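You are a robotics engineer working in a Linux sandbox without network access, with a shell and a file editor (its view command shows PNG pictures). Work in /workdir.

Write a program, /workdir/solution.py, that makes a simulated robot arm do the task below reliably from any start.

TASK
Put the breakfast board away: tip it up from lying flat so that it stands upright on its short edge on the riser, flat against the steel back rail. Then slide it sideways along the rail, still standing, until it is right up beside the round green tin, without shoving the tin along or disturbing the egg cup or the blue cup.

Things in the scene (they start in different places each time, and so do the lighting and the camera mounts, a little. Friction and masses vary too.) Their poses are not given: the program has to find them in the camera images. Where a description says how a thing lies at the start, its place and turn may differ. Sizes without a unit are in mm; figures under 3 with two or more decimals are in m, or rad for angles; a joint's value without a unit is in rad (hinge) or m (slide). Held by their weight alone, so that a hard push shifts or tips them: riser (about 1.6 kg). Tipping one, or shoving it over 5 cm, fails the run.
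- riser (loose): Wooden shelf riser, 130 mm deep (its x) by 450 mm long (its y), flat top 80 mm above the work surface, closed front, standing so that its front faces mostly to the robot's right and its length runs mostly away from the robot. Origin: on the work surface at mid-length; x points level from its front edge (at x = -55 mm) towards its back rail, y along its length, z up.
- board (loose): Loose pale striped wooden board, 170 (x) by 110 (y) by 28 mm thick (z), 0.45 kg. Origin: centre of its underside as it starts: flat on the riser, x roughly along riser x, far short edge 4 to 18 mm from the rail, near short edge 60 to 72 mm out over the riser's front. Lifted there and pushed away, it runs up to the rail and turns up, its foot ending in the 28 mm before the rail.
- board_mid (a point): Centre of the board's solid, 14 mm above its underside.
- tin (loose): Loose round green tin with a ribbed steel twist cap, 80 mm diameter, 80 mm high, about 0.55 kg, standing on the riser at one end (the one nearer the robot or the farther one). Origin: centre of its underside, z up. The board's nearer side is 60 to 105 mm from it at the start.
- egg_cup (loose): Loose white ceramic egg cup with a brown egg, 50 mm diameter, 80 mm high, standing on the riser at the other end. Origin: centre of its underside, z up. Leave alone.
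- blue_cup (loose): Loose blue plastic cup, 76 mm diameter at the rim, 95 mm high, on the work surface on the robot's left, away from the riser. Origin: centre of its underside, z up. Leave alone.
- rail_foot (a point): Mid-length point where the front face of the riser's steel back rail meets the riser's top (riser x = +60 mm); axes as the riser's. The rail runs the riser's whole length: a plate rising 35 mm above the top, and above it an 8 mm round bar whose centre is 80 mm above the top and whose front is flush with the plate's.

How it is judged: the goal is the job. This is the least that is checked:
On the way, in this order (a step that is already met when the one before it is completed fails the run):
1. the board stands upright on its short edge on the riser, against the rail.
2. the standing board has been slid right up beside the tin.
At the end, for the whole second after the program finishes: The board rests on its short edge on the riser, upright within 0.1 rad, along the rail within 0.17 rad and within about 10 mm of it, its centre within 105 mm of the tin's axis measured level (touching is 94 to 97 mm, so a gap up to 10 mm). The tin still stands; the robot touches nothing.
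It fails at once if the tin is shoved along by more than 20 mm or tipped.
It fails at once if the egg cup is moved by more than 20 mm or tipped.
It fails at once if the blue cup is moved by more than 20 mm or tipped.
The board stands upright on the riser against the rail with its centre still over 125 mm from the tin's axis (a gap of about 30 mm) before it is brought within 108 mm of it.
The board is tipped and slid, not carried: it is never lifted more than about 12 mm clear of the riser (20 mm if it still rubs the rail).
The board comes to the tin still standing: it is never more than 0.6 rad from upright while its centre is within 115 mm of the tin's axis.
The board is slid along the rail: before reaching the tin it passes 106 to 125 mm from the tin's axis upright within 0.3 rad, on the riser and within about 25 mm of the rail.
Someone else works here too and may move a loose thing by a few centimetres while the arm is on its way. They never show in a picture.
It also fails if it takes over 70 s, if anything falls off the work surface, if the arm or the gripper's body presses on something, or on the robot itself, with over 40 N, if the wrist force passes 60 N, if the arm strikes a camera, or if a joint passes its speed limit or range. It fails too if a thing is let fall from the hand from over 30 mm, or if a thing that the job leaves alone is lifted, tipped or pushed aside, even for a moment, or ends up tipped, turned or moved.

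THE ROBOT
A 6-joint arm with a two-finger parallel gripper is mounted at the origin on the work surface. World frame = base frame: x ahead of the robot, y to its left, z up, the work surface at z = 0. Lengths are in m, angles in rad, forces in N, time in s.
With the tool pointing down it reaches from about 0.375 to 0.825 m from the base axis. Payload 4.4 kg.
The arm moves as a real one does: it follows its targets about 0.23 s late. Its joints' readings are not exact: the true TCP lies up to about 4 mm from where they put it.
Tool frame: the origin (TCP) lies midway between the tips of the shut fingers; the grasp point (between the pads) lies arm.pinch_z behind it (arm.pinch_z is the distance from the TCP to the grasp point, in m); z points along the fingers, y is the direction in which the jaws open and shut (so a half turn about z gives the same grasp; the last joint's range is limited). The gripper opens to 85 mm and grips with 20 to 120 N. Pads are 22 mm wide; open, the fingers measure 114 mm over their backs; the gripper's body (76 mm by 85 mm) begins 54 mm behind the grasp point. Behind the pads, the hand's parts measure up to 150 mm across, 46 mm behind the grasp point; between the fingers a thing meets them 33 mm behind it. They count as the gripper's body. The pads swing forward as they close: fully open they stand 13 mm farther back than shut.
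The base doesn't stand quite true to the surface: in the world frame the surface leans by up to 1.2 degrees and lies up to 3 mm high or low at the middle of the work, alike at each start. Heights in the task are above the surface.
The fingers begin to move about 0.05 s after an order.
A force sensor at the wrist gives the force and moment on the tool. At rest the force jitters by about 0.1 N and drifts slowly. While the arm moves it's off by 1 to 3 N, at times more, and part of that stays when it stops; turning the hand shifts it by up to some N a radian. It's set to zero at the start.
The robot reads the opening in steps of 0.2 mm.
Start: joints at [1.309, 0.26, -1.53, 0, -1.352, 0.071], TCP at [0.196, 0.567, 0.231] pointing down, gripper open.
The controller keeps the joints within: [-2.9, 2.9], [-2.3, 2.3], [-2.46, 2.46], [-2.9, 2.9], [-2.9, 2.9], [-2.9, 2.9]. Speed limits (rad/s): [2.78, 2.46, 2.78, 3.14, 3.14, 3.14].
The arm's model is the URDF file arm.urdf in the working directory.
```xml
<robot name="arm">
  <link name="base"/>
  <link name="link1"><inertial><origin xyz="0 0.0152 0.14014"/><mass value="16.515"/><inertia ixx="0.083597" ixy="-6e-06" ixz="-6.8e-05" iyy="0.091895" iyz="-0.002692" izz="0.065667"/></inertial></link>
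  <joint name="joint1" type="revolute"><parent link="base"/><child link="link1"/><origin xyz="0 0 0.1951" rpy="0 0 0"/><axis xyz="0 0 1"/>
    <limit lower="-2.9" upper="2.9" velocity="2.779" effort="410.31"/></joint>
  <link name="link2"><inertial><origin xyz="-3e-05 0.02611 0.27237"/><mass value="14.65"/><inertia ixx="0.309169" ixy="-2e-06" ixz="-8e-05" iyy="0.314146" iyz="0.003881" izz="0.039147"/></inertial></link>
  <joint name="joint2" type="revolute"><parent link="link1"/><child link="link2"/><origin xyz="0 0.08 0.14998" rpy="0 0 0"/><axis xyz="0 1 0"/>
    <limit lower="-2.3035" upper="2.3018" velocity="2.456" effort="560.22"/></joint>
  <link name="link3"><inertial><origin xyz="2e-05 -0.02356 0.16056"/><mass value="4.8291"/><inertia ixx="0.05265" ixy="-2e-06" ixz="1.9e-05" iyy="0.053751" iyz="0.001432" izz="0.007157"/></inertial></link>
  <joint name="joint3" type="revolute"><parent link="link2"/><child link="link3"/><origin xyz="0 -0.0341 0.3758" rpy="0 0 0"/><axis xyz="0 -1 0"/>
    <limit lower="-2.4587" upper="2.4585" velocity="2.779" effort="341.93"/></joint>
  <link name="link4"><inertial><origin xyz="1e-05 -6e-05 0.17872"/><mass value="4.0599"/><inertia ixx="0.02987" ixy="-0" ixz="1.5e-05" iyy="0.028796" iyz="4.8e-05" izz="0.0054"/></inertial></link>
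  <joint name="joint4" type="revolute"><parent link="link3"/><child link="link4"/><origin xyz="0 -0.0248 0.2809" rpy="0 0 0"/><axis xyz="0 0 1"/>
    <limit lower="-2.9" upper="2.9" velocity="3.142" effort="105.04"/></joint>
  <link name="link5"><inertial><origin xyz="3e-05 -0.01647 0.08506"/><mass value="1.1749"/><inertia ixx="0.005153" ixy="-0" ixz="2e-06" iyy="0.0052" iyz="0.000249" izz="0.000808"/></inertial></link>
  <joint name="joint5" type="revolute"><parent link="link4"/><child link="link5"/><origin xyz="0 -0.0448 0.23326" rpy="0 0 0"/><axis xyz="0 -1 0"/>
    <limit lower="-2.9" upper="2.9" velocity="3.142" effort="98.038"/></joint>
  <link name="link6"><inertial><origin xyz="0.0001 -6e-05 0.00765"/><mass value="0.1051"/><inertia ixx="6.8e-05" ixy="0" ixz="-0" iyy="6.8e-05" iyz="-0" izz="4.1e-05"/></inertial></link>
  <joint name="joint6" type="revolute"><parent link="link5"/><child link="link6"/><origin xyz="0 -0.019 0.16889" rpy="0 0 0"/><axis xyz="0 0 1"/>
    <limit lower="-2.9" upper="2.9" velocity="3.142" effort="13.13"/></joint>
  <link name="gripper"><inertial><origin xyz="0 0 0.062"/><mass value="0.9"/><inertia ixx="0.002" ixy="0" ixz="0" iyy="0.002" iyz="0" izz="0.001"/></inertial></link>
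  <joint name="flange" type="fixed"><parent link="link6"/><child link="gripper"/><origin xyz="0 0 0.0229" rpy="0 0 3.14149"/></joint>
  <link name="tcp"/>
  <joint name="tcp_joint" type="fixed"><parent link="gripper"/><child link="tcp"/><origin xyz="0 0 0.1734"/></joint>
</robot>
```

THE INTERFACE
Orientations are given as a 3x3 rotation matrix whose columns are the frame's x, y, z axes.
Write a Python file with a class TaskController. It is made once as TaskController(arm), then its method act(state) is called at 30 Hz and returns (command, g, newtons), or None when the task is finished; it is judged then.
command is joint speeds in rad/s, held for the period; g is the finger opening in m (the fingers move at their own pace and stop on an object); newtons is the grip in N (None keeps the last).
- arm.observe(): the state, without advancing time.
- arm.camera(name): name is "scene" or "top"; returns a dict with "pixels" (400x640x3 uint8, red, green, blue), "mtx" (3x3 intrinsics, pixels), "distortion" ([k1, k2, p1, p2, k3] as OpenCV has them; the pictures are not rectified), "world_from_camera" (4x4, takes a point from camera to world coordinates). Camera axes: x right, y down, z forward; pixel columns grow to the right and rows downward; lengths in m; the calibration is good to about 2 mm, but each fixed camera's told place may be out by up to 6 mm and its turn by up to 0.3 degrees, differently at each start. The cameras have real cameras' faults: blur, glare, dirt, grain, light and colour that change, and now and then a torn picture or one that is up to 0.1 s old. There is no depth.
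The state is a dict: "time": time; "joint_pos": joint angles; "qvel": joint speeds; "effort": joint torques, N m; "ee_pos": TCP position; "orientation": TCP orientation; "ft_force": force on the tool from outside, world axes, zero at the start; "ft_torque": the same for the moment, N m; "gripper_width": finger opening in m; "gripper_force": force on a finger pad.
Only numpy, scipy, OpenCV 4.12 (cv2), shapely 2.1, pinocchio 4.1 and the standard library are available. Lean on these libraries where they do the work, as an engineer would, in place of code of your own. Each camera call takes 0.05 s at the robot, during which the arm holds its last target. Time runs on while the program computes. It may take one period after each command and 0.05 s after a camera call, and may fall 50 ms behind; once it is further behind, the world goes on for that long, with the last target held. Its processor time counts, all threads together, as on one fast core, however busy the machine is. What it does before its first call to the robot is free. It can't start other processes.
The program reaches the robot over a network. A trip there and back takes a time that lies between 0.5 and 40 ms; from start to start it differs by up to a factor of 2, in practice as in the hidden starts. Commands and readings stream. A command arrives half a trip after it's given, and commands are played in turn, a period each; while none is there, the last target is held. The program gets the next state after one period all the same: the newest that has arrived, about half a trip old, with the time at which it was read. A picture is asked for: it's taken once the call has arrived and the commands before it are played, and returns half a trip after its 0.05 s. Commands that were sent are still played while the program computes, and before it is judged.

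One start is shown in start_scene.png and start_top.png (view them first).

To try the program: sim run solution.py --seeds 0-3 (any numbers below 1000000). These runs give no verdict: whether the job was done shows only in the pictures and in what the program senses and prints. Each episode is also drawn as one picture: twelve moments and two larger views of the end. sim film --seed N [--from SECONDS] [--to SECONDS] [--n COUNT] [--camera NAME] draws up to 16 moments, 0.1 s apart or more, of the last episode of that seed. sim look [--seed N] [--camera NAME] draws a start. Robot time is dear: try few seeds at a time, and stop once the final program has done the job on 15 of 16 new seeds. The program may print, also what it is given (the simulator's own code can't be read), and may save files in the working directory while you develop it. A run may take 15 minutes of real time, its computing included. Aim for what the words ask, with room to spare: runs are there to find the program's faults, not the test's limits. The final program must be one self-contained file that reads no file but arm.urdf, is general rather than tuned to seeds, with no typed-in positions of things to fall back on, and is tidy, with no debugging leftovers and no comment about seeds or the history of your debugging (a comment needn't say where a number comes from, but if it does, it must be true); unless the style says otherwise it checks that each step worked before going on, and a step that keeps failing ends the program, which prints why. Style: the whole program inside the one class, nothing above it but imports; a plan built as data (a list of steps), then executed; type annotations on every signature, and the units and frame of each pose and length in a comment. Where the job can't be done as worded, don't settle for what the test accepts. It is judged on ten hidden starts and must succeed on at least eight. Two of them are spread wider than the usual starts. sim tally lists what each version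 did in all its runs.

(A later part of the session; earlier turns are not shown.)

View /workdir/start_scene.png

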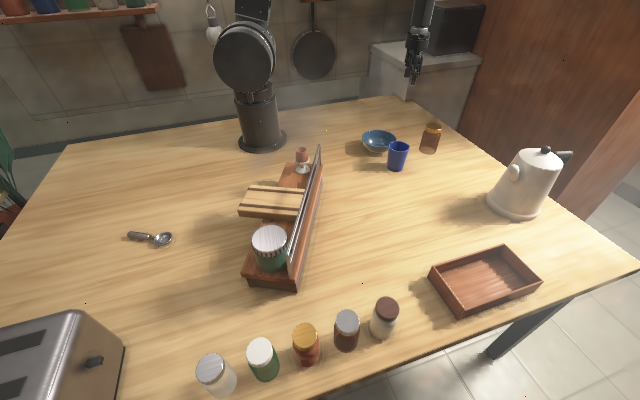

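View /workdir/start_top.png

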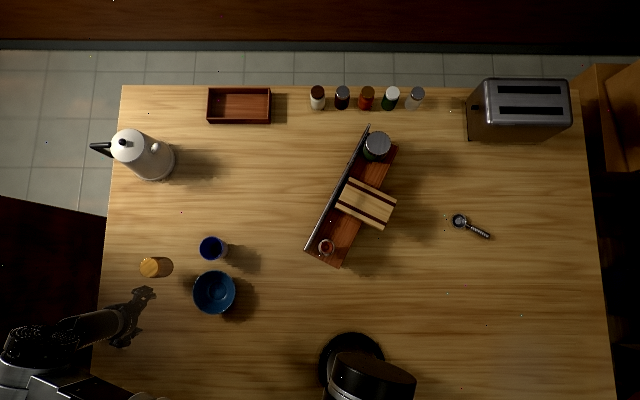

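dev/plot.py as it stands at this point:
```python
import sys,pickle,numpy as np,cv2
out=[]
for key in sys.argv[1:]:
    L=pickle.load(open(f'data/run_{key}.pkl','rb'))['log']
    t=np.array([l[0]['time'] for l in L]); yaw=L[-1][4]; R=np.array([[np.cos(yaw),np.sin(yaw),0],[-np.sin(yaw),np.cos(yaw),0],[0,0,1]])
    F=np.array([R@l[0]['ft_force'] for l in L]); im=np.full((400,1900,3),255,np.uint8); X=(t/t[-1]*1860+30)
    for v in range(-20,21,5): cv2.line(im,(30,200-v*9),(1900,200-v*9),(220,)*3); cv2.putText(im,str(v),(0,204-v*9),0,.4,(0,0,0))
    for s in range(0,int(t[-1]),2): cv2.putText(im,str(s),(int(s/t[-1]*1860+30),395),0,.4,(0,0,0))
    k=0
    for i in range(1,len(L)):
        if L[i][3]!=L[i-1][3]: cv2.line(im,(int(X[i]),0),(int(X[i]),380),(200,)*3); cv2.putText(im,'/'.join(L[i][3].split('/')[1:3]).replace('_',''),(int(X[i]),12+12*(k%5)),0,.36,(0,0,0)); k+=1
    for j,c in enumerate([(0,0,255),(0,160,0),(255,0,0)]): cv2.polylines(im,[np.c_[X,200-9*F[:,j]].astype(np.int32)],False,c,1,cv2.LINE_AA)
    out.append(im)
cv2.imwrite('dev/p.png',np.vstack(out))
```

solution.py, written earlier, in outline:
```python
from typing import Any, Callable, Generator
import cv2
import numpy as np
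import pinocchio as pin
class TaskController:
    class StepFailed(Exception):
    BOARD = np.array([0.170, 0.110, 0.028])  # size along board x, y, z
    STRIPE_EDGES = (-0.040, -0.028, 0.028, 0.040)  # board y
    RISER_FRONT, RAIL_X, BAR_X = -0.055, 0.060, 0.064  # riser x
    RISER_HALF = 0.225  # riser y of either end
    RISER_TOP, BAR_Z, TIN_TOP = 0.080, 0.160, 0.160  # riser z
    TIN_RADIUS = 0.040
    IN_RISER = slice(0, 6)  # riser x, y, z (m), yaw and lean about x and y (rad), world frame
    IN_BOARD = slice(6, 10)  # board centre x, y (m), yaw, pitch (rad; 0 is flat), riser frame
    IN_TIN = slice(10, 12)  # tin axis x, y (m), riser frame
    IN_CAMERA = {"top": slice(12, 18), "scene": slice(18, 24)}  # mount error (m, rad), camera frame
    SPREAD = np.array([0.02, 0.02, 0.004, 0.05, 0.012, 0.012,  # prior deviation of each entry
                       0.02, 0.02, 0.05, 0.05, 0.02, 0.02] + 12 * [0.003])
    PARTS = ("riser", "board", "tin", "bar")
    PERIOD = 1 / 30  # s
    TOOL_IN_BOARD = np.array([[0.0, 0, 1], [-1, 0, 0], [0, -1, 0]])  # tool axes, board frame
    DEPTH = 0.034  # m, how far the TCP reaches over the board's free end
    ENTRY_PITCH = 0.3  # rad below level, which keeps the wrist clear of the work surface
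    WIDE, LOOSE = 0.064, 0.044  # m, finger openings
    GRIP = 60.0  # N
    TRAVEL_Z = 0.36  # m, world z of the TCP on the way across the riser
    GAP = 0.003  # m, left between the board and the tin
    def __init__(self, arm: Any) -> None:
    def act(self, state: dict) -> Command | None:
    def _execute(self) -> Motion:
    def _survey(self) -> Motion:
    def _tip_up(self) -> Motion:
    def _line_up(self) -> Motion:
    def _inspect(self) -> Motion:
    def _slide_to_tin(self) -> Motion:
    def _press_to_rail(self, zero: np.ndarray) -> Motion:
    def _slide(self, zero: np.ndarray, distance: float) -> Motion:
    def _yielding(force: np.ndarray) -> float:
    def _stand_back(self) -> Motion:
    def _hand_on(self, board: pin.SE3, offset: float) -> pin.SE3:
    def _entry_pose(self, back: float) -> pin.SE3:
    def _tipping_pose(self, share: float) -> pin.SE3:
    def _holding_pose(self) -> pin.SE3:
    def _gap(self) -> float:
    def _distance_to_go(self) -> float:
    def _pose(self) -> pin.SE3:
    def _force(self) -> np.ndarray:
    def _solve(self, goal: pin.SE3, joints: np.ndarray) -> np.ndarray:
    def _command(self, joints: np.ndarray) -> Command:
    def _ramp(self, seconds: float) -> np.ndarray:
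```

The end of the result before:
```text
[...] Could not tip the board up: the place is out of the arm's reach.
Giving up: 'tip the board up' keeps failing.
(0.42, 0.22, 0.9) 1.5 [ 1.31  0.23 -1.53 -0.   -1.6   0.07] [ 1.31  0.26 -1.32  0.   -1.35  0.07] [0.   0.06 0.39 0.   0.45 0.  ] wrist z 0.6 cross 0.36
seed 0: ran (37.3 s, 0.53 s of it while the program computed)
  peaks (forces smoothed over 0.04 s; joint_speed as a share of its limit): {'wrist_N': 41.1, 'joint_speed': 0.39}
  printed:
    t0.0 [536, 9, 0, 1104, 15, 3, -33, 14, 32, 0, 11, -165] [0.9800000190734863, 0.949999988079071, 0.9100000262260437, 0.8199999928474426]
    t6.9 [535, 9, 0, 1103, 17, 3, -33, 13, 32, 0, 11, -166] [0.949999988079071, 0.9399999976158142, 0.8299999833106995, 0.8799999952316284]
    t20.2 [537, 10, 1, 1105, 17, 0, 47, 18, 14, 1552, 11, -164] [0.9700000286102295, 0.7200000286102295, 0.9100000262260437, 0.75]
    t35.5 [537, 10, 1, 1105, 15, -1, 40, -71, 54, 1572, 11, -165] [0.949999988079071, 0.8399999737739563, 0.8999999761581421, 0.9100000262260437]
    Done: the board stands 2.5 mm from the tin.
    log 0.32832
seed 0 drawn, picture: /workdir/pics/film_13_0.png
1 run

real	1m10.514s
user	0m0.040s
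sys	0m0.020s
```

```bash
cd /workdir; python3 dev/plot.py 0.32832
```

View /workdir/pics/film_13_0.png

View /workdir/dev/p.png

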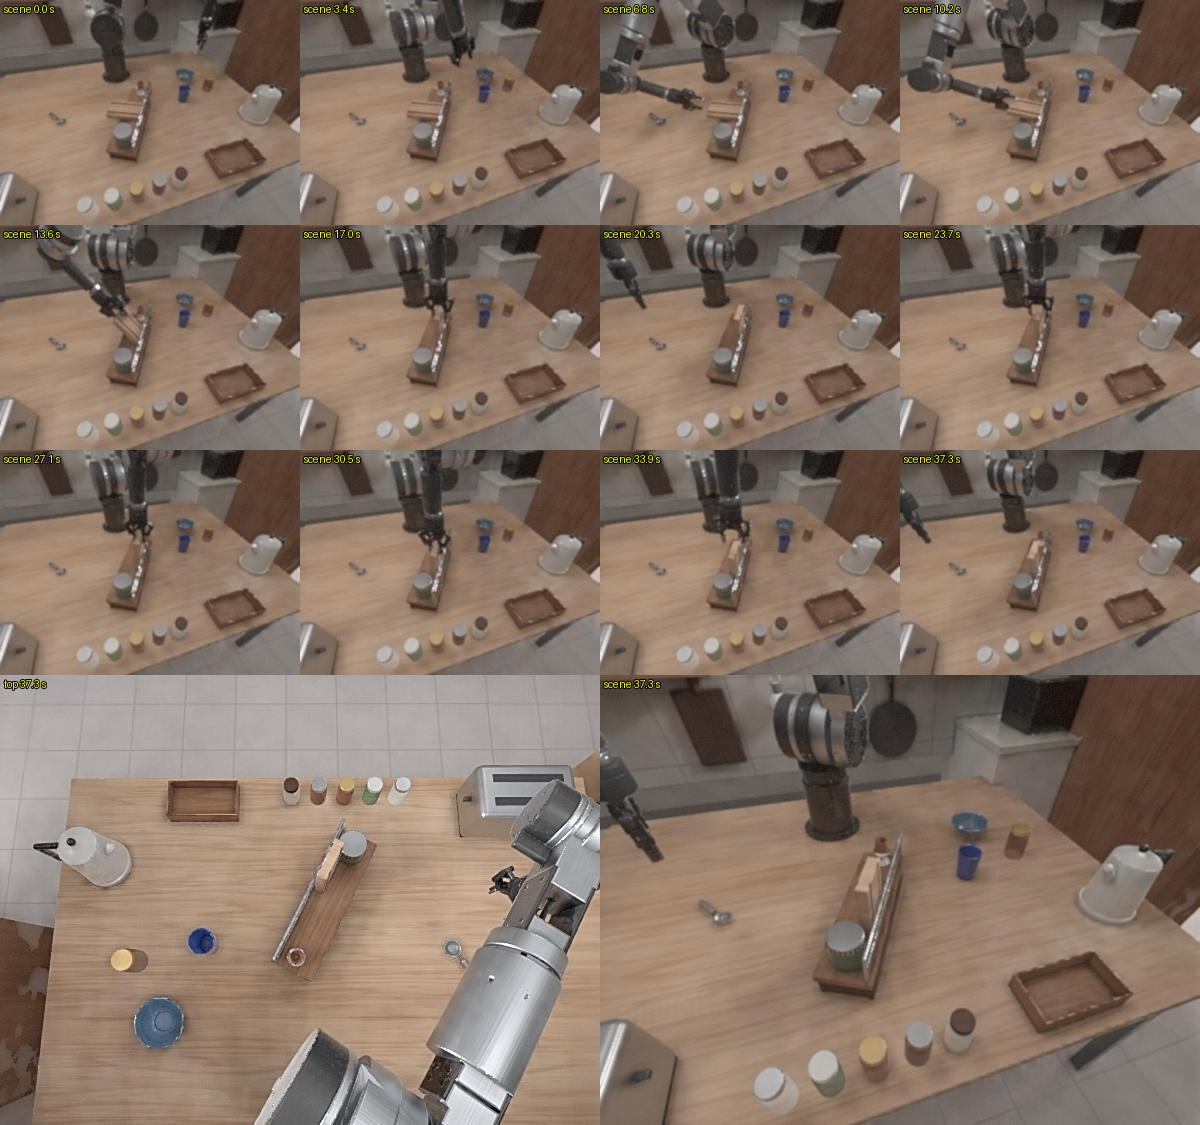

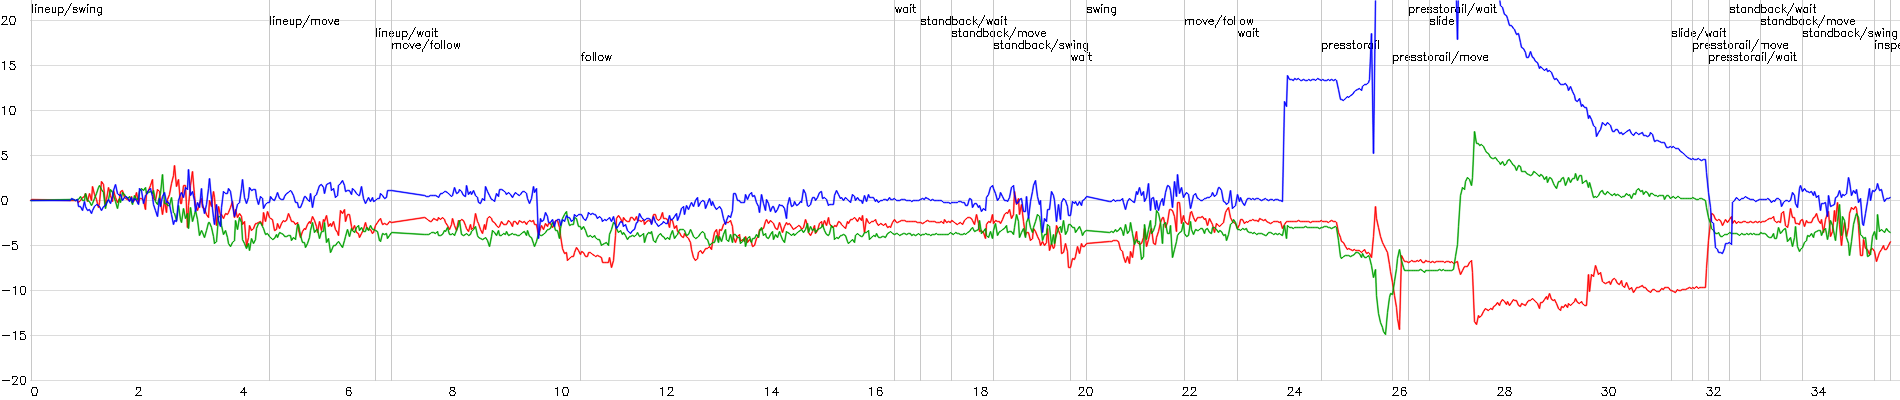

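```bash
cd /workdir; cat > dev/dump.py <<'E'
import sys,pickle,numpy as np
np.set_printoptions(precision=2,suppress=True,linewidth=200,floatmode='fixed')
L=pickle.load(open(f'data/run_{sys.argv[1]}.pkl','rb'))['log']; a,b,n=float(sys.argv[2]),float(sys.argv[3]),int(sys.argv[4])
yaw=L[-1][4]; R=np.array([[np.cos(yaw),np.sin(yaw),0],[-np.sin(yaw),np.cos(yaw),0],[0,0,1]])
S=[l for l in L if a<=l[0]['time']<=b]; s0=S[0]
for l in S[::n]:
    s=l[0]; print('%.2f'%s['time'],l[3].split('/',1)[-1][:20].ljust(20),'cmd',R@(l[2]-s0[2])*1e3,'ee',R@(s['ee_pos']-s0[2])*1e3,'F',R@(s['ft_force']-s0[0]['ft_force']),'T',R@(s['ft_torque']-s0[0]['ft_torque']),'%.1f %.0f'%(s['gripper_width']*1e3,s['gripper_force']))
E
python3 dev/dump.py 0.32832 23.4 28 2;python3 dev/dump.py 0.32832 23.4 33 6 | tail -25
```

```text
23.43 _wait                cmd [0.00 0.00 0.00] ee [ 0.26 -0.43  0.92] F [0.00 0.00 0.00] T [0.00 0.00 0.00] 64.0 0
23.49 _wait                cmd [0.00 0.00 0.00] ee [ 0.24 -0.45  0.86] F [ 0.16  0.10 -0.06] T [ 0.00 -0.01 -0.01] 64.0 0
23.56 _wait                cmd [0.00 0.00 0.00] ee [ 0.22 -0.41  0.71] F [ 0.02 -0.10 -0.08] T [-0.01  0.00 -0.01] 64.0 0
23.62 _wait                cmd [0.00 0.00 0.00] ee [ 0.20 -0.36  0.61] F [-0.07 -0.14 -0.11] T [ 0.00  0.01 -0.01] 64.0 0
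23.69 _wait                cmd [0.00 0.00 0.00] ee [ 0.19 -0.35  0.58] F [-0.36  0.21 -0.09] T [ 0.00 -0.00 -0.00] 64.0 0
23.76 _wait                cmd [0.00 0.00 0.00] ee [ 0.18 -0.30  0.54] F [-0.15 -0.03 -0.23] T [-0.00 -0.00 -0.00] 58.2 0
23.82 _wait                cmd [0.00 0.00 0.00] ee [ 0.19 -0.34  0.57] F [-0.09 -0.06 -0.07] T [-0.00 -0.01 -0.01] 48.4 0
23.89 _wait                cmd [0.00 0.00 0.00] ee [ 0.16 -0.28  0.51] F [-0.15 -0.01 -0.24] T [0.01 0.01 0.00] 38.4 0
23.96 _wait                cmd [0.00 0.00 0.00] ee [ 0.28 -0.31  0.50] F [-0.48  0.99 10.83] T [ 0.15 -1.14 -0.00] 28.4 21
24.02 _wait                cmd [0.00 0.00 0.00] ee [ 0.36 -0.38  0.57] F [-0.09  0.92 13.63] T [0.20 0.10 0.02] 27.3 61
24.09 _wait                cmd [0.00 0.00 0.00] ee [ 0.39 -0.37  0.58] F [-0.12  0.74 13.21] T [0.18 0.13 0.00] 27.3 61
24.16 _wait                cmd [0.00 0.00 0.00] ee [ 0.35 -0.32  0.54] F [-0.16  0.75 13.30] T [0.18 0.13 0.01] 27.3 61
24.23 _wait                cmd [0.00 0.00 0.00] ee [ 0.40 -0.36  0.60] F [-0.06  0.70 13.32] T [0.18 0.13 0.01] 27.3 61
24.29 _wait                cmd [0.00 0.00 0.00] ee [ 0.35 -0.34  0.56] F [-0.16  0.70 13.13] T [0.18 0.14 0.01] 27.3 61
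24.36 _wait                cmd [0.00 0.00 0.00] ee [ 0.34 -0.36  0.55] F [-0.12  0.79 13.12] T [0.18 0.15 0.01] 27.3 61
24.43 _wait                cmd [0.00 0.00 0.00] ee [ 0.38 -0.33  0.57] F [-0.13  0.70 13.24] T [0.18 0.14 0.01] 27.3 61
24.49 _wait                cmd [0.00 0.00 0.00] ee [ 0.39 -0.36  0.57] F [-0.10  0.67 13.18] T [0.18 0.14 0.00] 27.3 61
24.56 _wait                cmd [0.00 0.00 0.00] ee [ 0.36 -0.36  0.57] F [-0.14  0.74 13.15] T [0.18 0.14 0.01] 27.3 61
24.62 _wait                cmd [0.00 0.00 0.00] ee [ 0.35 -0.35  0.54] F [-0.13  0.62 13.21] T [0.18 0.12 0.01] 27.3 61
24.69 _press_to_rail       cmd [ 0.27 -0.00  0.05] ee [ 0.37 -0.34  0.58] F [-0.15  0.73 13.18] T [0.18 0.13 0.02] 27.3 61
24.76 _press_to_rail       cmd [ 0.53 -0.00  0.09] ee [ 0.37 -0.36  0.59] F [-0.13  0.84 13.17] T [0.17 0.14 0.00] 27.3 61
24.82 _press_to_rail       cmd [ 0.80 -0.00  0.14] ee [ 0.39 -0.38  0.59] F [-0.11  0.73 13.14] T [0.18 0.14 0.00] 27.3 61
24.89 _press_to_rail       cmd [ 1.06 -0.00  0.18] ee [ 0.35 -0.36  0.55] F [-0.08  0.71 13.14] T [0.17 0.14 0.01] 27.3 61
24.96 _press_to_rail       cmd [ 1.33 -0.00  0.23] ee [ 0.36 -0.35  0.57] F [-0.29  0.77 13.15] T [0.17 0.15 0.02] 27.3 61
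25.02 _press_to_rail       cmd [ 1.60 -0.00  0.27] ee [ 0.56 -0.25  0.56] F [-1.92 -2.50 11.01] T [-0.40  0.69 -0.01] 27.3 61
25.09 _press_to_rail       cmd [ 1.86 -0.00  0.31] ee [ 0.74 -0.13  0.57] F [-2.48 -2.47 10.85] T [-0.43  0.94  0.03] 27.3 60
25.16 _press_to_rail       cmd [ 2.13 -0.00  0.35] ee [ 0.94 -0.00  0.55] F [-3.19 -2.42 11.33] T [-0.39  1.04  0.03] 27.3 60
25.23 _press_to_rail       cmd [ 2.39 -0.00  0.38] ee [1.09 0.13 0.53] F [-3.23 -2.54 11.45] T [-0.38  1.11  0.03] 27.3 61
25.29 _press_to_rail       cmd [ 2.66 -0.00  0.43] ee [1.24 0.21 0.60] F [-3.27 -2.28 11.85] T [-0.36  1.15  0.02] 27.3 61
25.36 _press_to_rail       cmd [ 2.93 -0.00  0.47] ee [1.42 0.31 0.60] F [-3.39 -2.05 12.14] T [-0.37  1.19  0.03] 27.3 61
25.43 _press_to_rail       cmd [ 3.19 -0.00  0.51] ee [1.60 0.40 0.60] F [-3.62 -2.56 11.97] T [-0.43  1.27  0.07] 27.3 61
25.49 _press_to_rail       cmd [ 3.46 -0.00  0.55] ee [1.79 0.56 0.55] F [-3.28 -2.55 12.63] T [-0.40  1.26  0.05] 27.3 61
25.56 _press_to_rail       cmd [ 3.72 -0.00  0.60] ee [1.97 0.65 0.58] F [-3.55 -2.40 12.89] T [-0.39  1.28  0.04] 27.3 61
25.62 _press_to_rail       cmd [ 3.99 -0.00  0.65] ee [2.10 0.74 0.55] F [-4.13 -3.53 18.29] T [-0.57  1.40  0.05] 27.3 61
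25.69 _press_to_rail       cmd [ 4.26 -0.00  0.70] ee [2.42 0.86 0.43] F [ 1.55 -3.97 22.10] T [-0.73 -0.57 -0.02] 27.3 63
25.76 _press_to_rail       cmd [ 4.52 -0.01  0.82] ee [2.58 0.92 0.33] F [-0.82 -8.82 38.37] T [-1.52  0.06 -0.04] 27.3 65
25.82 _press_to_rail       cmd [ 4.79 -0.01  0.95] ee [2.69 0.98 0.37] F [ -2.43 -10.33  39.29] T [-1.80  0.43 -0.03] 27.3 65
25.89 _press_to_rail       cmd [ 5.05 -0.01  1.09] ee [2.75 1.01 0.38] F [ -3.13 -11.11  40.02] T [-1.96  0.70 -0.01] 27.3 65
25.96 _press_to_rail       cmd [ 5.32 -0.01  1.18] ee [2.90 1.08 0.41] F [-4.88 -7.08 25.84] T [-1.23  1.20  0.04] 27.3 63
26.02 _press_to_rail/_move cmd [ 5.39 -0.01  1.24] ee [3.10 1.13 0.38] F [-6.90 -6.66 37.35] T [-1.15  1.68  0.05] 27.3 65
26.09 _press_to_rail/_move cmd [ 4.95 -0.01  1.23] ee [3.32 1.06 0.42] F [-9.65 -3.78 34.40] T [-0.60  2.57  0.06] 27.3 64
26.16 _press_to_rail/_move cmd [ 4.27 -0.01  1.22] ee [3.50 1.06 0.38] F [-12.14  -1.70  39.62] T [-0.17  3.31  0.10] 27.3 65
26.23 _press_to_rail/_move cmd [ 3.68 -0.01  1.21] ee [3.75 1.07 0.30] F [-4.39 -3.74 35.84] T [-0.64  0.80  0.03] 27.3 65
26.29 _press_to_rail/_move cmd [ 3.45 -0.01  1.21] ee [3.78 1.13 0.28] F [-4.54 -4.09 37.15] T [-0.69  0.87  0.02] 27.3 65
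26.36 _press_to_rail/_wait cmd [ 3.45 -0.01  1.21] ee [3.83 1.07 0.36] F [-4.59 -4.09 37.31] T [-0.69  0.87  0.03] 27.3 65
26.43 _press_to_rail/_wait cmd [ 3.45 -0.01  1.21] ee [3.79 1.11 0.28] F [-4.62 -4.09 37.18] T [-0.69  0.86  0.03] 27.3 65
26.49 _press_to_rail/_wait cmd [ 3.45 -0.01  1.21] ee [3.76 1.08 0.31] F [-4.51 -4.08 37.30] T [-0.69  0.87  0.03] 27.3 65
26.56 _press_to_rail/_wait cmd [ 3.45 -0.01  1.21] ee [3.76 1.11 0.25] F [-4.39 -3.99 37.23] T [-0.69  0.86  0.03] 27.3 65
26.62 _press_to_rail/_wait cmd [ 3.45 -0.01  1.21] ee [3.77 1.13 0.28] F [-4.65 -4.22 37.32] T [-0.69  0.87  0.03] 27.3 65
26.69 _press_to_rail/_wait cmd [ 3.45 -0.01  1.21] ee [3.79 1.11 0.28] F [-4.53 -4.07 37.30] T [-0.70  0.87  0.03] 27.3 65
26.76 _slide               cmd [ 3.45 -0.06  1.33] ee [3.74 1.08 0.28] F [-4.65 -4.10 37.21] T [-0.69  0.88  0.02] 27.3 65
26.82 _slide               cmd [ 3.44 -0.20  1.45] ee [3.82 1.10 0.32] F [-4.64 -4.06 37.26] T [-0.70  0.87  0.03] 27.3 65
26.89 _slide               cmd [ 3.44 -0.43  1.57] ee [3.80 1.11 0.28] F [-4.52 -4.05 37.30] T [-0.69  0.88  0.02] 27.3 65
26.96 _slide               cmd [ 3.44 -0.75  1.69] ee [3.79 1.10 0.31] F [-4.60 -4.04 37.37] T [-0.70  0.86  0.02] 27.3 65
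27.02 _slide               cmd [ 3.44 -1.16  1.81] ee [3.81 1.11 0.31] F [-4.70 -4.06 37.26] T [-0.69  0.87  0.03] 27.3 65
27.09 _slide               cmd [ 3.44 -1.67  1.93] ee [3.77 1.14 0.26] F [-4.61 -4.08 37.29] T [-0.69  0.87  0.02] 27.3 65
27.16 _slide               cmd [ 3.43 -2.26  2.04] ee [3.78 1.12 0.29] F [-4.63 -4.06 37.23] T [-0.70  0.88  0.02] 27.3 65
27.23 _slide               cmd [ 3.43 -2.94  2.14] ee [3.83 1.09 0.30] F [-4.63 -2.47 25.84] T [-0.43  1.02  0.04] 27.3 63
27.29 _slide               cmd [ 3.43 -3.71  2.20] ee [3.93 1.01 0.34] F [-5.29  0.79 23.79] T [0.19 1.27 0.06] 27.3 63
27.36 _slide               cmd [ 3.43 -4.56  2.29] ee [4.10 0.75 0.32] F [-5.60  5.17 27.27] T [ 0.99  1.42 -0.03] 27.3 64
27.43 _slide               cmd [ 3.43 -5.50  2.36] ee [4.44 0.31 0.36] F [-5.16  5.82 25.10] T [ 1.10  1.22 -0.02] 27.3 63
27.49 _slide               cmd [ 3.43 -6.51  2.44] ee [ 4.82 -0.23  0.40] F [-4.73  6.07 26.41] T [ 1.17  1.18 -0.02] 27.3 63
27.56 _slide               cmd [ 3.43 -7.61  2.51] ee [ 5.27 -0.79  0.36] F [-5.81  6.27 25.00] T [ 1.25  1.32 -0.07] 27.3 63
27.62 _slide               cmd [ 3.43 -8.78  2.61] ee [ 5.62 -1.48  0.40] F [-11.59  10.09  31.12] T [ 1.99  2.60 -0.14] 27.3 64
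27.69 _slide               cmd [  3.42 -10.03   2.69] ee [ 5.46 -2.11  0.38] F [-10.81   9.87  27.30] T [ 1.87  2.28 -0.14] 27.3 64
27.76 _slide               cmd [  3.42 -11.34   2.77] ee [ 5.39 -3.17  0.40] F [-10.08   9.77  27.15] T [ 1.81  2.20 -0.12] 27.3 64
27.82 _slide               cmd [  3.42 -12.73   2.84] ee [ 5.40 -4.25  0.36] F [-9.86  9.01 25.12] T [ 1.71  2.13 -0.13] 27.3 64
27.89 _slide               cmd [  3.42 -14.19   2.91] ee [ 5.38 -5.46  0.39] F [-9.74  8.53 24.19] T [ 1.66  2.06 -0.12] 27.3 63
27.96 _slide               cmd [  3.42 -15.71   2.97] ee [ 5.43 -6.73  0.45] F [-9.60  8.37 23.03] T [ 1.61  2.06 -0.13] 27.3 63
28.02 _slide               cmd [  3.42 -17.28   3.03] ee [ 5.38 -8.00  0.42] F [-9.13  8.20 22.70] T [ 1.57  2.03 -0.13] 27.3 63
28.23 _slide               cmd [  3.42 -22.35   3.20] ee [  5.38 -12.33   0.42] F [-9.07  8.12 19.99] T [ 1.44  1.98 -0.13] 27.3 63
28.43 _slide               cmd [  3.41 -27.83   3.34] ee [  5.37 -17.17   0.40] F [-9.46  7.60 18.28] T [ 1.33  1.95 -0.14] 27.3 63
28.62 _slide               cmd [  3.41 -33.64   3.45] ee [  5.34 -22.53   0.43] F [-8.90  6.59 15.70] T [ 1.25  1.97 -0.13] 27.3 62
28.82 _slide               cmd [  3.41 -39.65   3.55] ee [  5.44 -28.12   0.42] F [-9.76  6.38 14.41] T [ 1.18  1.99 -0.12] 27.3 62
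29.02 _slide               cmd [  3.41 -45.78   3.65] ee [  5.38 -34.11   0.47] F [-8.17  6.29 14.20] T [ 1.13  2.03 -0.12] 27.3 62
29.23 _slide               cmd [  3.41 -51.89   3.73] ee [  5.37 -40.13   0.43] F [-10.06   5.79  12.62] T [ 1.07  2.08 -0.12] 27.3 62
29.43 _slide               cmd [  3.41 -57.88   3.80] ee [  5.43 -46.24   0.49] F [-9.42  5.77 12.47] T [ 1.05  2.13 -0.11] 27.3 62
29.62 _slide               cmd [  3.40 -63.63   3.86] ee [  5.39 -52.26   0.48] F [-9.04  6.46 10.21] T [ 1.03  2.15 -0.12] 27.3 61
29.82 _slide               cmd [  3.40 -69.05   3.91] ee [  5.69 -58.33   0.42] F [-6.07  4.98  8.76] T [ 0.85  1.59 -0.08] 27.3 61
30.02 _slide               cmd [  3.40 -74.04   3.94] ee [  5.80 -63.70   0.43] F [-6.75  4.81  8.44] T [ 0.79  1.47 -0.09] 27.3 61
30.23 _slide               cmd [  3.40 -78.49   3.98] ee [  5.78 -68.82   0.46] F [-6.61  4.28  7.49] T [ 0.78  1.55 -0.09] 27.3 61
30.43 _slide               cmd [  3.40 -82.34   4.02] ee [  5.78 -73.42   0.44] F [-7.21  4.17  7.16] T [ 0.79  1.62 -0.09] 27.3 61
30.62 _slide               cmd [  3.40 -85.50   4.07] ee [  5.78 -77.46   0.47] F [-8.04  4.52  6.97] T [ 0.78  1.69 -0.08] 27.3 61
30.82 _slide               cmd [  3.40 -87.93   4.11] ee [  5.81 -80.79   0.44] F [-7.48  4.37  7.05] T [ 0.77  1.74 -0.07] 27.3 61
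31.02 _slide               cmd [  3.40 -89.57   4.16] ee [  5.79 -83.40   0.46] F [-7.68  4.28  6.30] T [ 0.77  1.78 -0.07] 27.3 61
31.23 _slide               cmd [  3.40 -90.40   4.21] ee [  5.80 -85.27   0.48] F [-7.50  3.89  6.20] T [ 0.75  1.81 -0.09] 27.3 61
31.43 _slide/_wait         cmd [  3.40 -90.51   4.24] ee [  5.83 -86.35   0.48] F [-7.99  4.00  5.55] T [ 0.73  1.81 -0.08] 27.3 61
31.62 _slide/_wait         cmd [  3.40 -90.51   4.24] ee [  5.83 -86.68   0.46] F [-7.65  3.95  4.80] T [ 0.69  1.79 -0.07] 27.3 61
31.82 _press_to_rail/_move cmd [  2.90 -90.51   4.23] ee [  5.84 -86.69   0.50] F [-7.39  3.83  4.36] T [ 0.71  1.76 -0.08] 27.3 61
32.02 _press_to_rail/_move cmd [  1.40 -90.51   4.21] ee [  5.77 -86.71   0.49] F [-5.40  2.96  2.93] T [ 0.48  1.28 -0.11] 27.3 60
32.23 _press_to_rail/_wait cmd [  1.40 -90.51   4.21] ee [  3.93 -87.73   0.83] F [-0.06  0.05 -5.63] T [-0.01 -0.01 -0.01] 27.3 59
32.42 _press_to_rail/_wait cmd [  1.40 -90.51   4.21] ee [  2.24 -90.24   3.64] F [-0.24 -0.06 -5.01] T [-0.01 -0.02 -0.00] 27.3 59
32.62 _stand_back/_wait    cmd [  1.40 -90.51   4.21] ee [  1.81 -90.79   4.47] F [-0.18 -0.01 -0.15] T [ 0.00  0.00 -0.00] 43.1 0
32.83 _stand_back/_wait    cmd [  1.40 -90.51   4.21] ee [  1.69 -90.75   4.58] F [-0.23 -0.09 -0.04] T [-0.00 -0.00 -0.00] 64.0 0
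```

```bash
cd /workdir; cat > dev/jt.py <<'E'
import sys,pickle,numpy as np,cv2,pinocchio as pin
L=pickle.load(open(f'data/run_{sys.argv[1]}.pkl','rb'))['log'];a,b=float(sys.argv[2]),float(sys.argv[3])
m=pin.buildModelFromUrdf('arm.urdf');d=m.createData()
t=np.array([l[0]['time'] for l in L]);C=np.array([l[1] for l in L]);Q=np.array([l[0]['joint_pos'] for l in L]);V=np.gradient(C,axis=0)*30
E=np.array([l[0]['effort']-pin.computeGeneralizedGravity(m,d,l[0]['joint_pos']) for l in L])
k=(t>a)&(t<b);out=[]
for j in range(6):
    e=np.interp(t-.3,t,C[:,j])-Q[:,j]; im=np.full((240,1800,3),255,np.uint8);X=(t[k]-a)/(b-a)*1800
    for v in(-10,-5,0,5,10): cv2.line(im,(0,120-10*v),(1800,120-10*v),(210,)*3)
    for s in range(int(a),int(b)): cv2.putText(im,str(s),(int((s-a)/(b-a)*1800),235),0,.4,(0,0,0))
    for y,c in((e*1e3,(0,0,255)),(E[:,j]*.3,(255,0,0)),(V[:,j]*50,(0,160,0))): cv2.polylines(im,[np.c_[X,120-10*y[k]].astype(np.int32)],False,c,1,cv2.LINE_AA)
    out.append(im)
cv2.imwrite('dev/p.png',np.vstack(out))
E
python3 dev/jt.py 0.32832 6 35
```

View /workdir/dev/p.png

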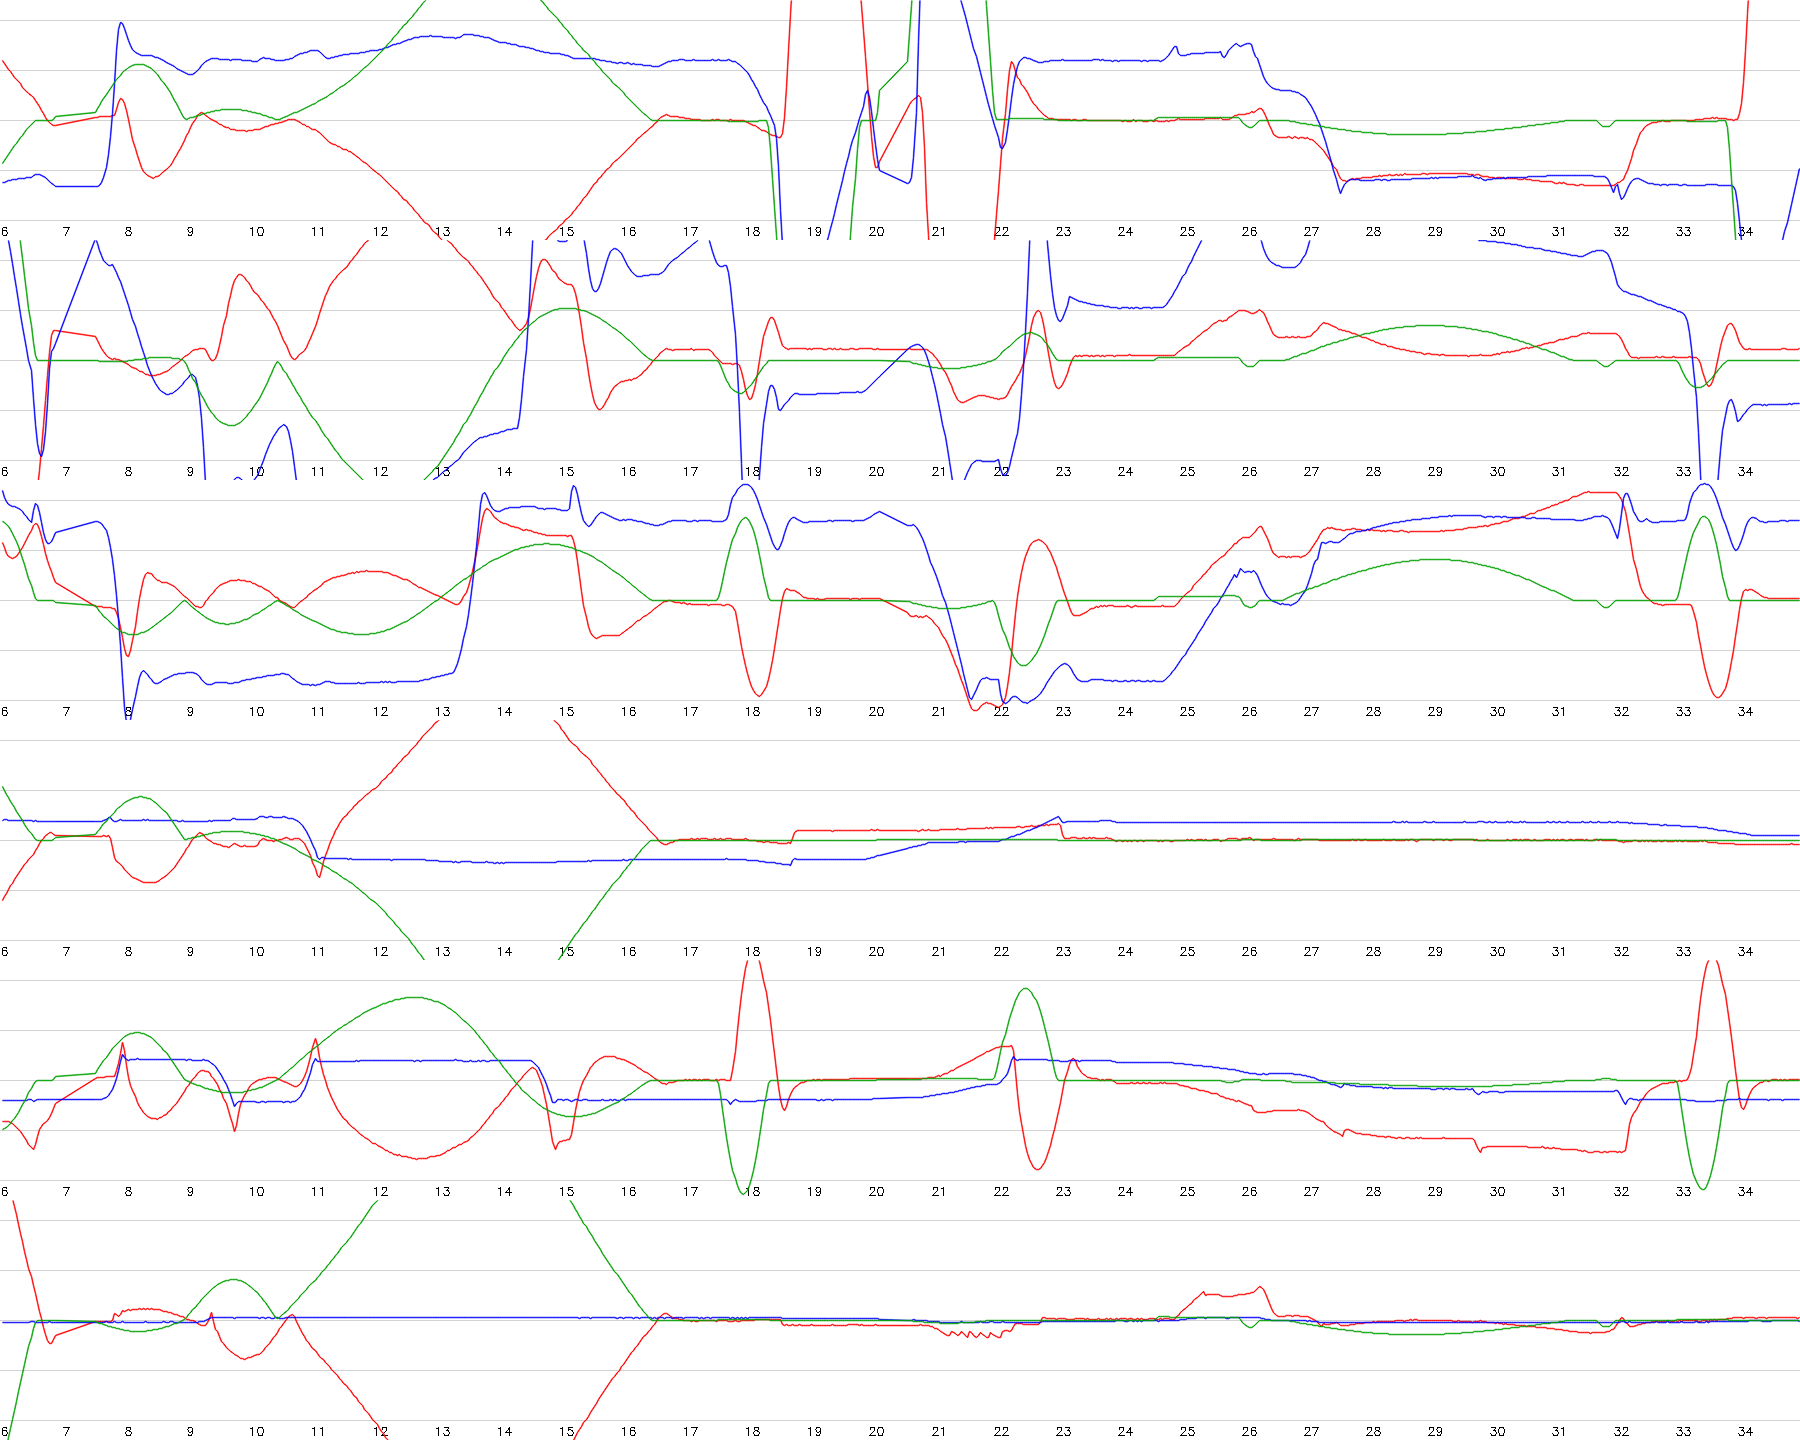

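```bash
cd /workdir; cat > dev/replay.py <<'E'
import sys,pickle,numpy as np,cv2
sys.path.insert(0,'.')
from solution import TaskController as C
class Arm:
    def load(s,shots): s.sh={n:[r for m,r in shots if m==n] for n in('top','scene')}; s.i={'top':0,'scene':0}
    def camera(s,n): s.i[n]+=1; return s.sh[n][(s.i[n]-1)%len(s.sh[n])]
def draw(c,sc,shots,name,size=(440,440),k=4.0):
    raw=np.mean([r['pixels'] for n,r in shots if n==name],0).astype(np.uint8); v={**[r for n,r in shots if n==name][0],'name':name}
    mid=(c._board_pose(sc).translation*.65+c._tin_pose(sc).translation*.35)+(0,0,.02)
    import pinocchio as pin
    ctr=c._project(v,sc,pin.SE3.Identity(),mid); A=np.array([[k,0,size[0]/2-k*ctr[0]],[0,k,size[1]/2-k*ctr[1]]])
    im=cv2.warpAffine(raw,A,size,flags=cv2.INTER_CUBIC)[...,::-1].copy()
    for m in [m for m in c._match(c._view(name),sc,2)]:
        p=c._project(v,sc,c._part_poses(sc)[m['part']],m['points']); e=c._misfit(sc,[m])
        for q,ee,w in zip(p@A[:,:2].T+A[:,2],e,m['weight']): cv2.circle(im,tuple(np.round(q*16).astype(int)),24,(0,255,0) if abs(ee)<.8 and w>.4 else (255,0,255),-1,cv2.LINE_AA,4)
    return im
if __name__=='__main__':
    T=[]
    for a in sys.argv[1:]:
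        key,idx=a.split(':'); Ls=pickle.load(open(f'data/run_{key}.pkl','rb'))['looks']
        for i in map(int,idx.split(',')):
            l=Ls[i]; c=C(Arm()); c.arm.load(l['shots']); c.joints=l['q']; sc=l.get('scene',l['init'])
            T.append(np.vstack([draw(c,sc,l['shots'],n) for n in('top','scene')]))
    while len(T)%4 and len(T)>4: T.append(T[0]*0)
    cv2.imwrite('dev/r.png',np.vstack([np.hstack(T[i:i+4]) for i in range(0,len(T),4)]))
E
python3 dev/replay.py 0.32832:1,2,3; sim film --seed 0 --from 7.5 --to 17 --n 12
```

View /workdir/dev/r.png

```text
picture: /workdir/pics/part_0_0.png
```

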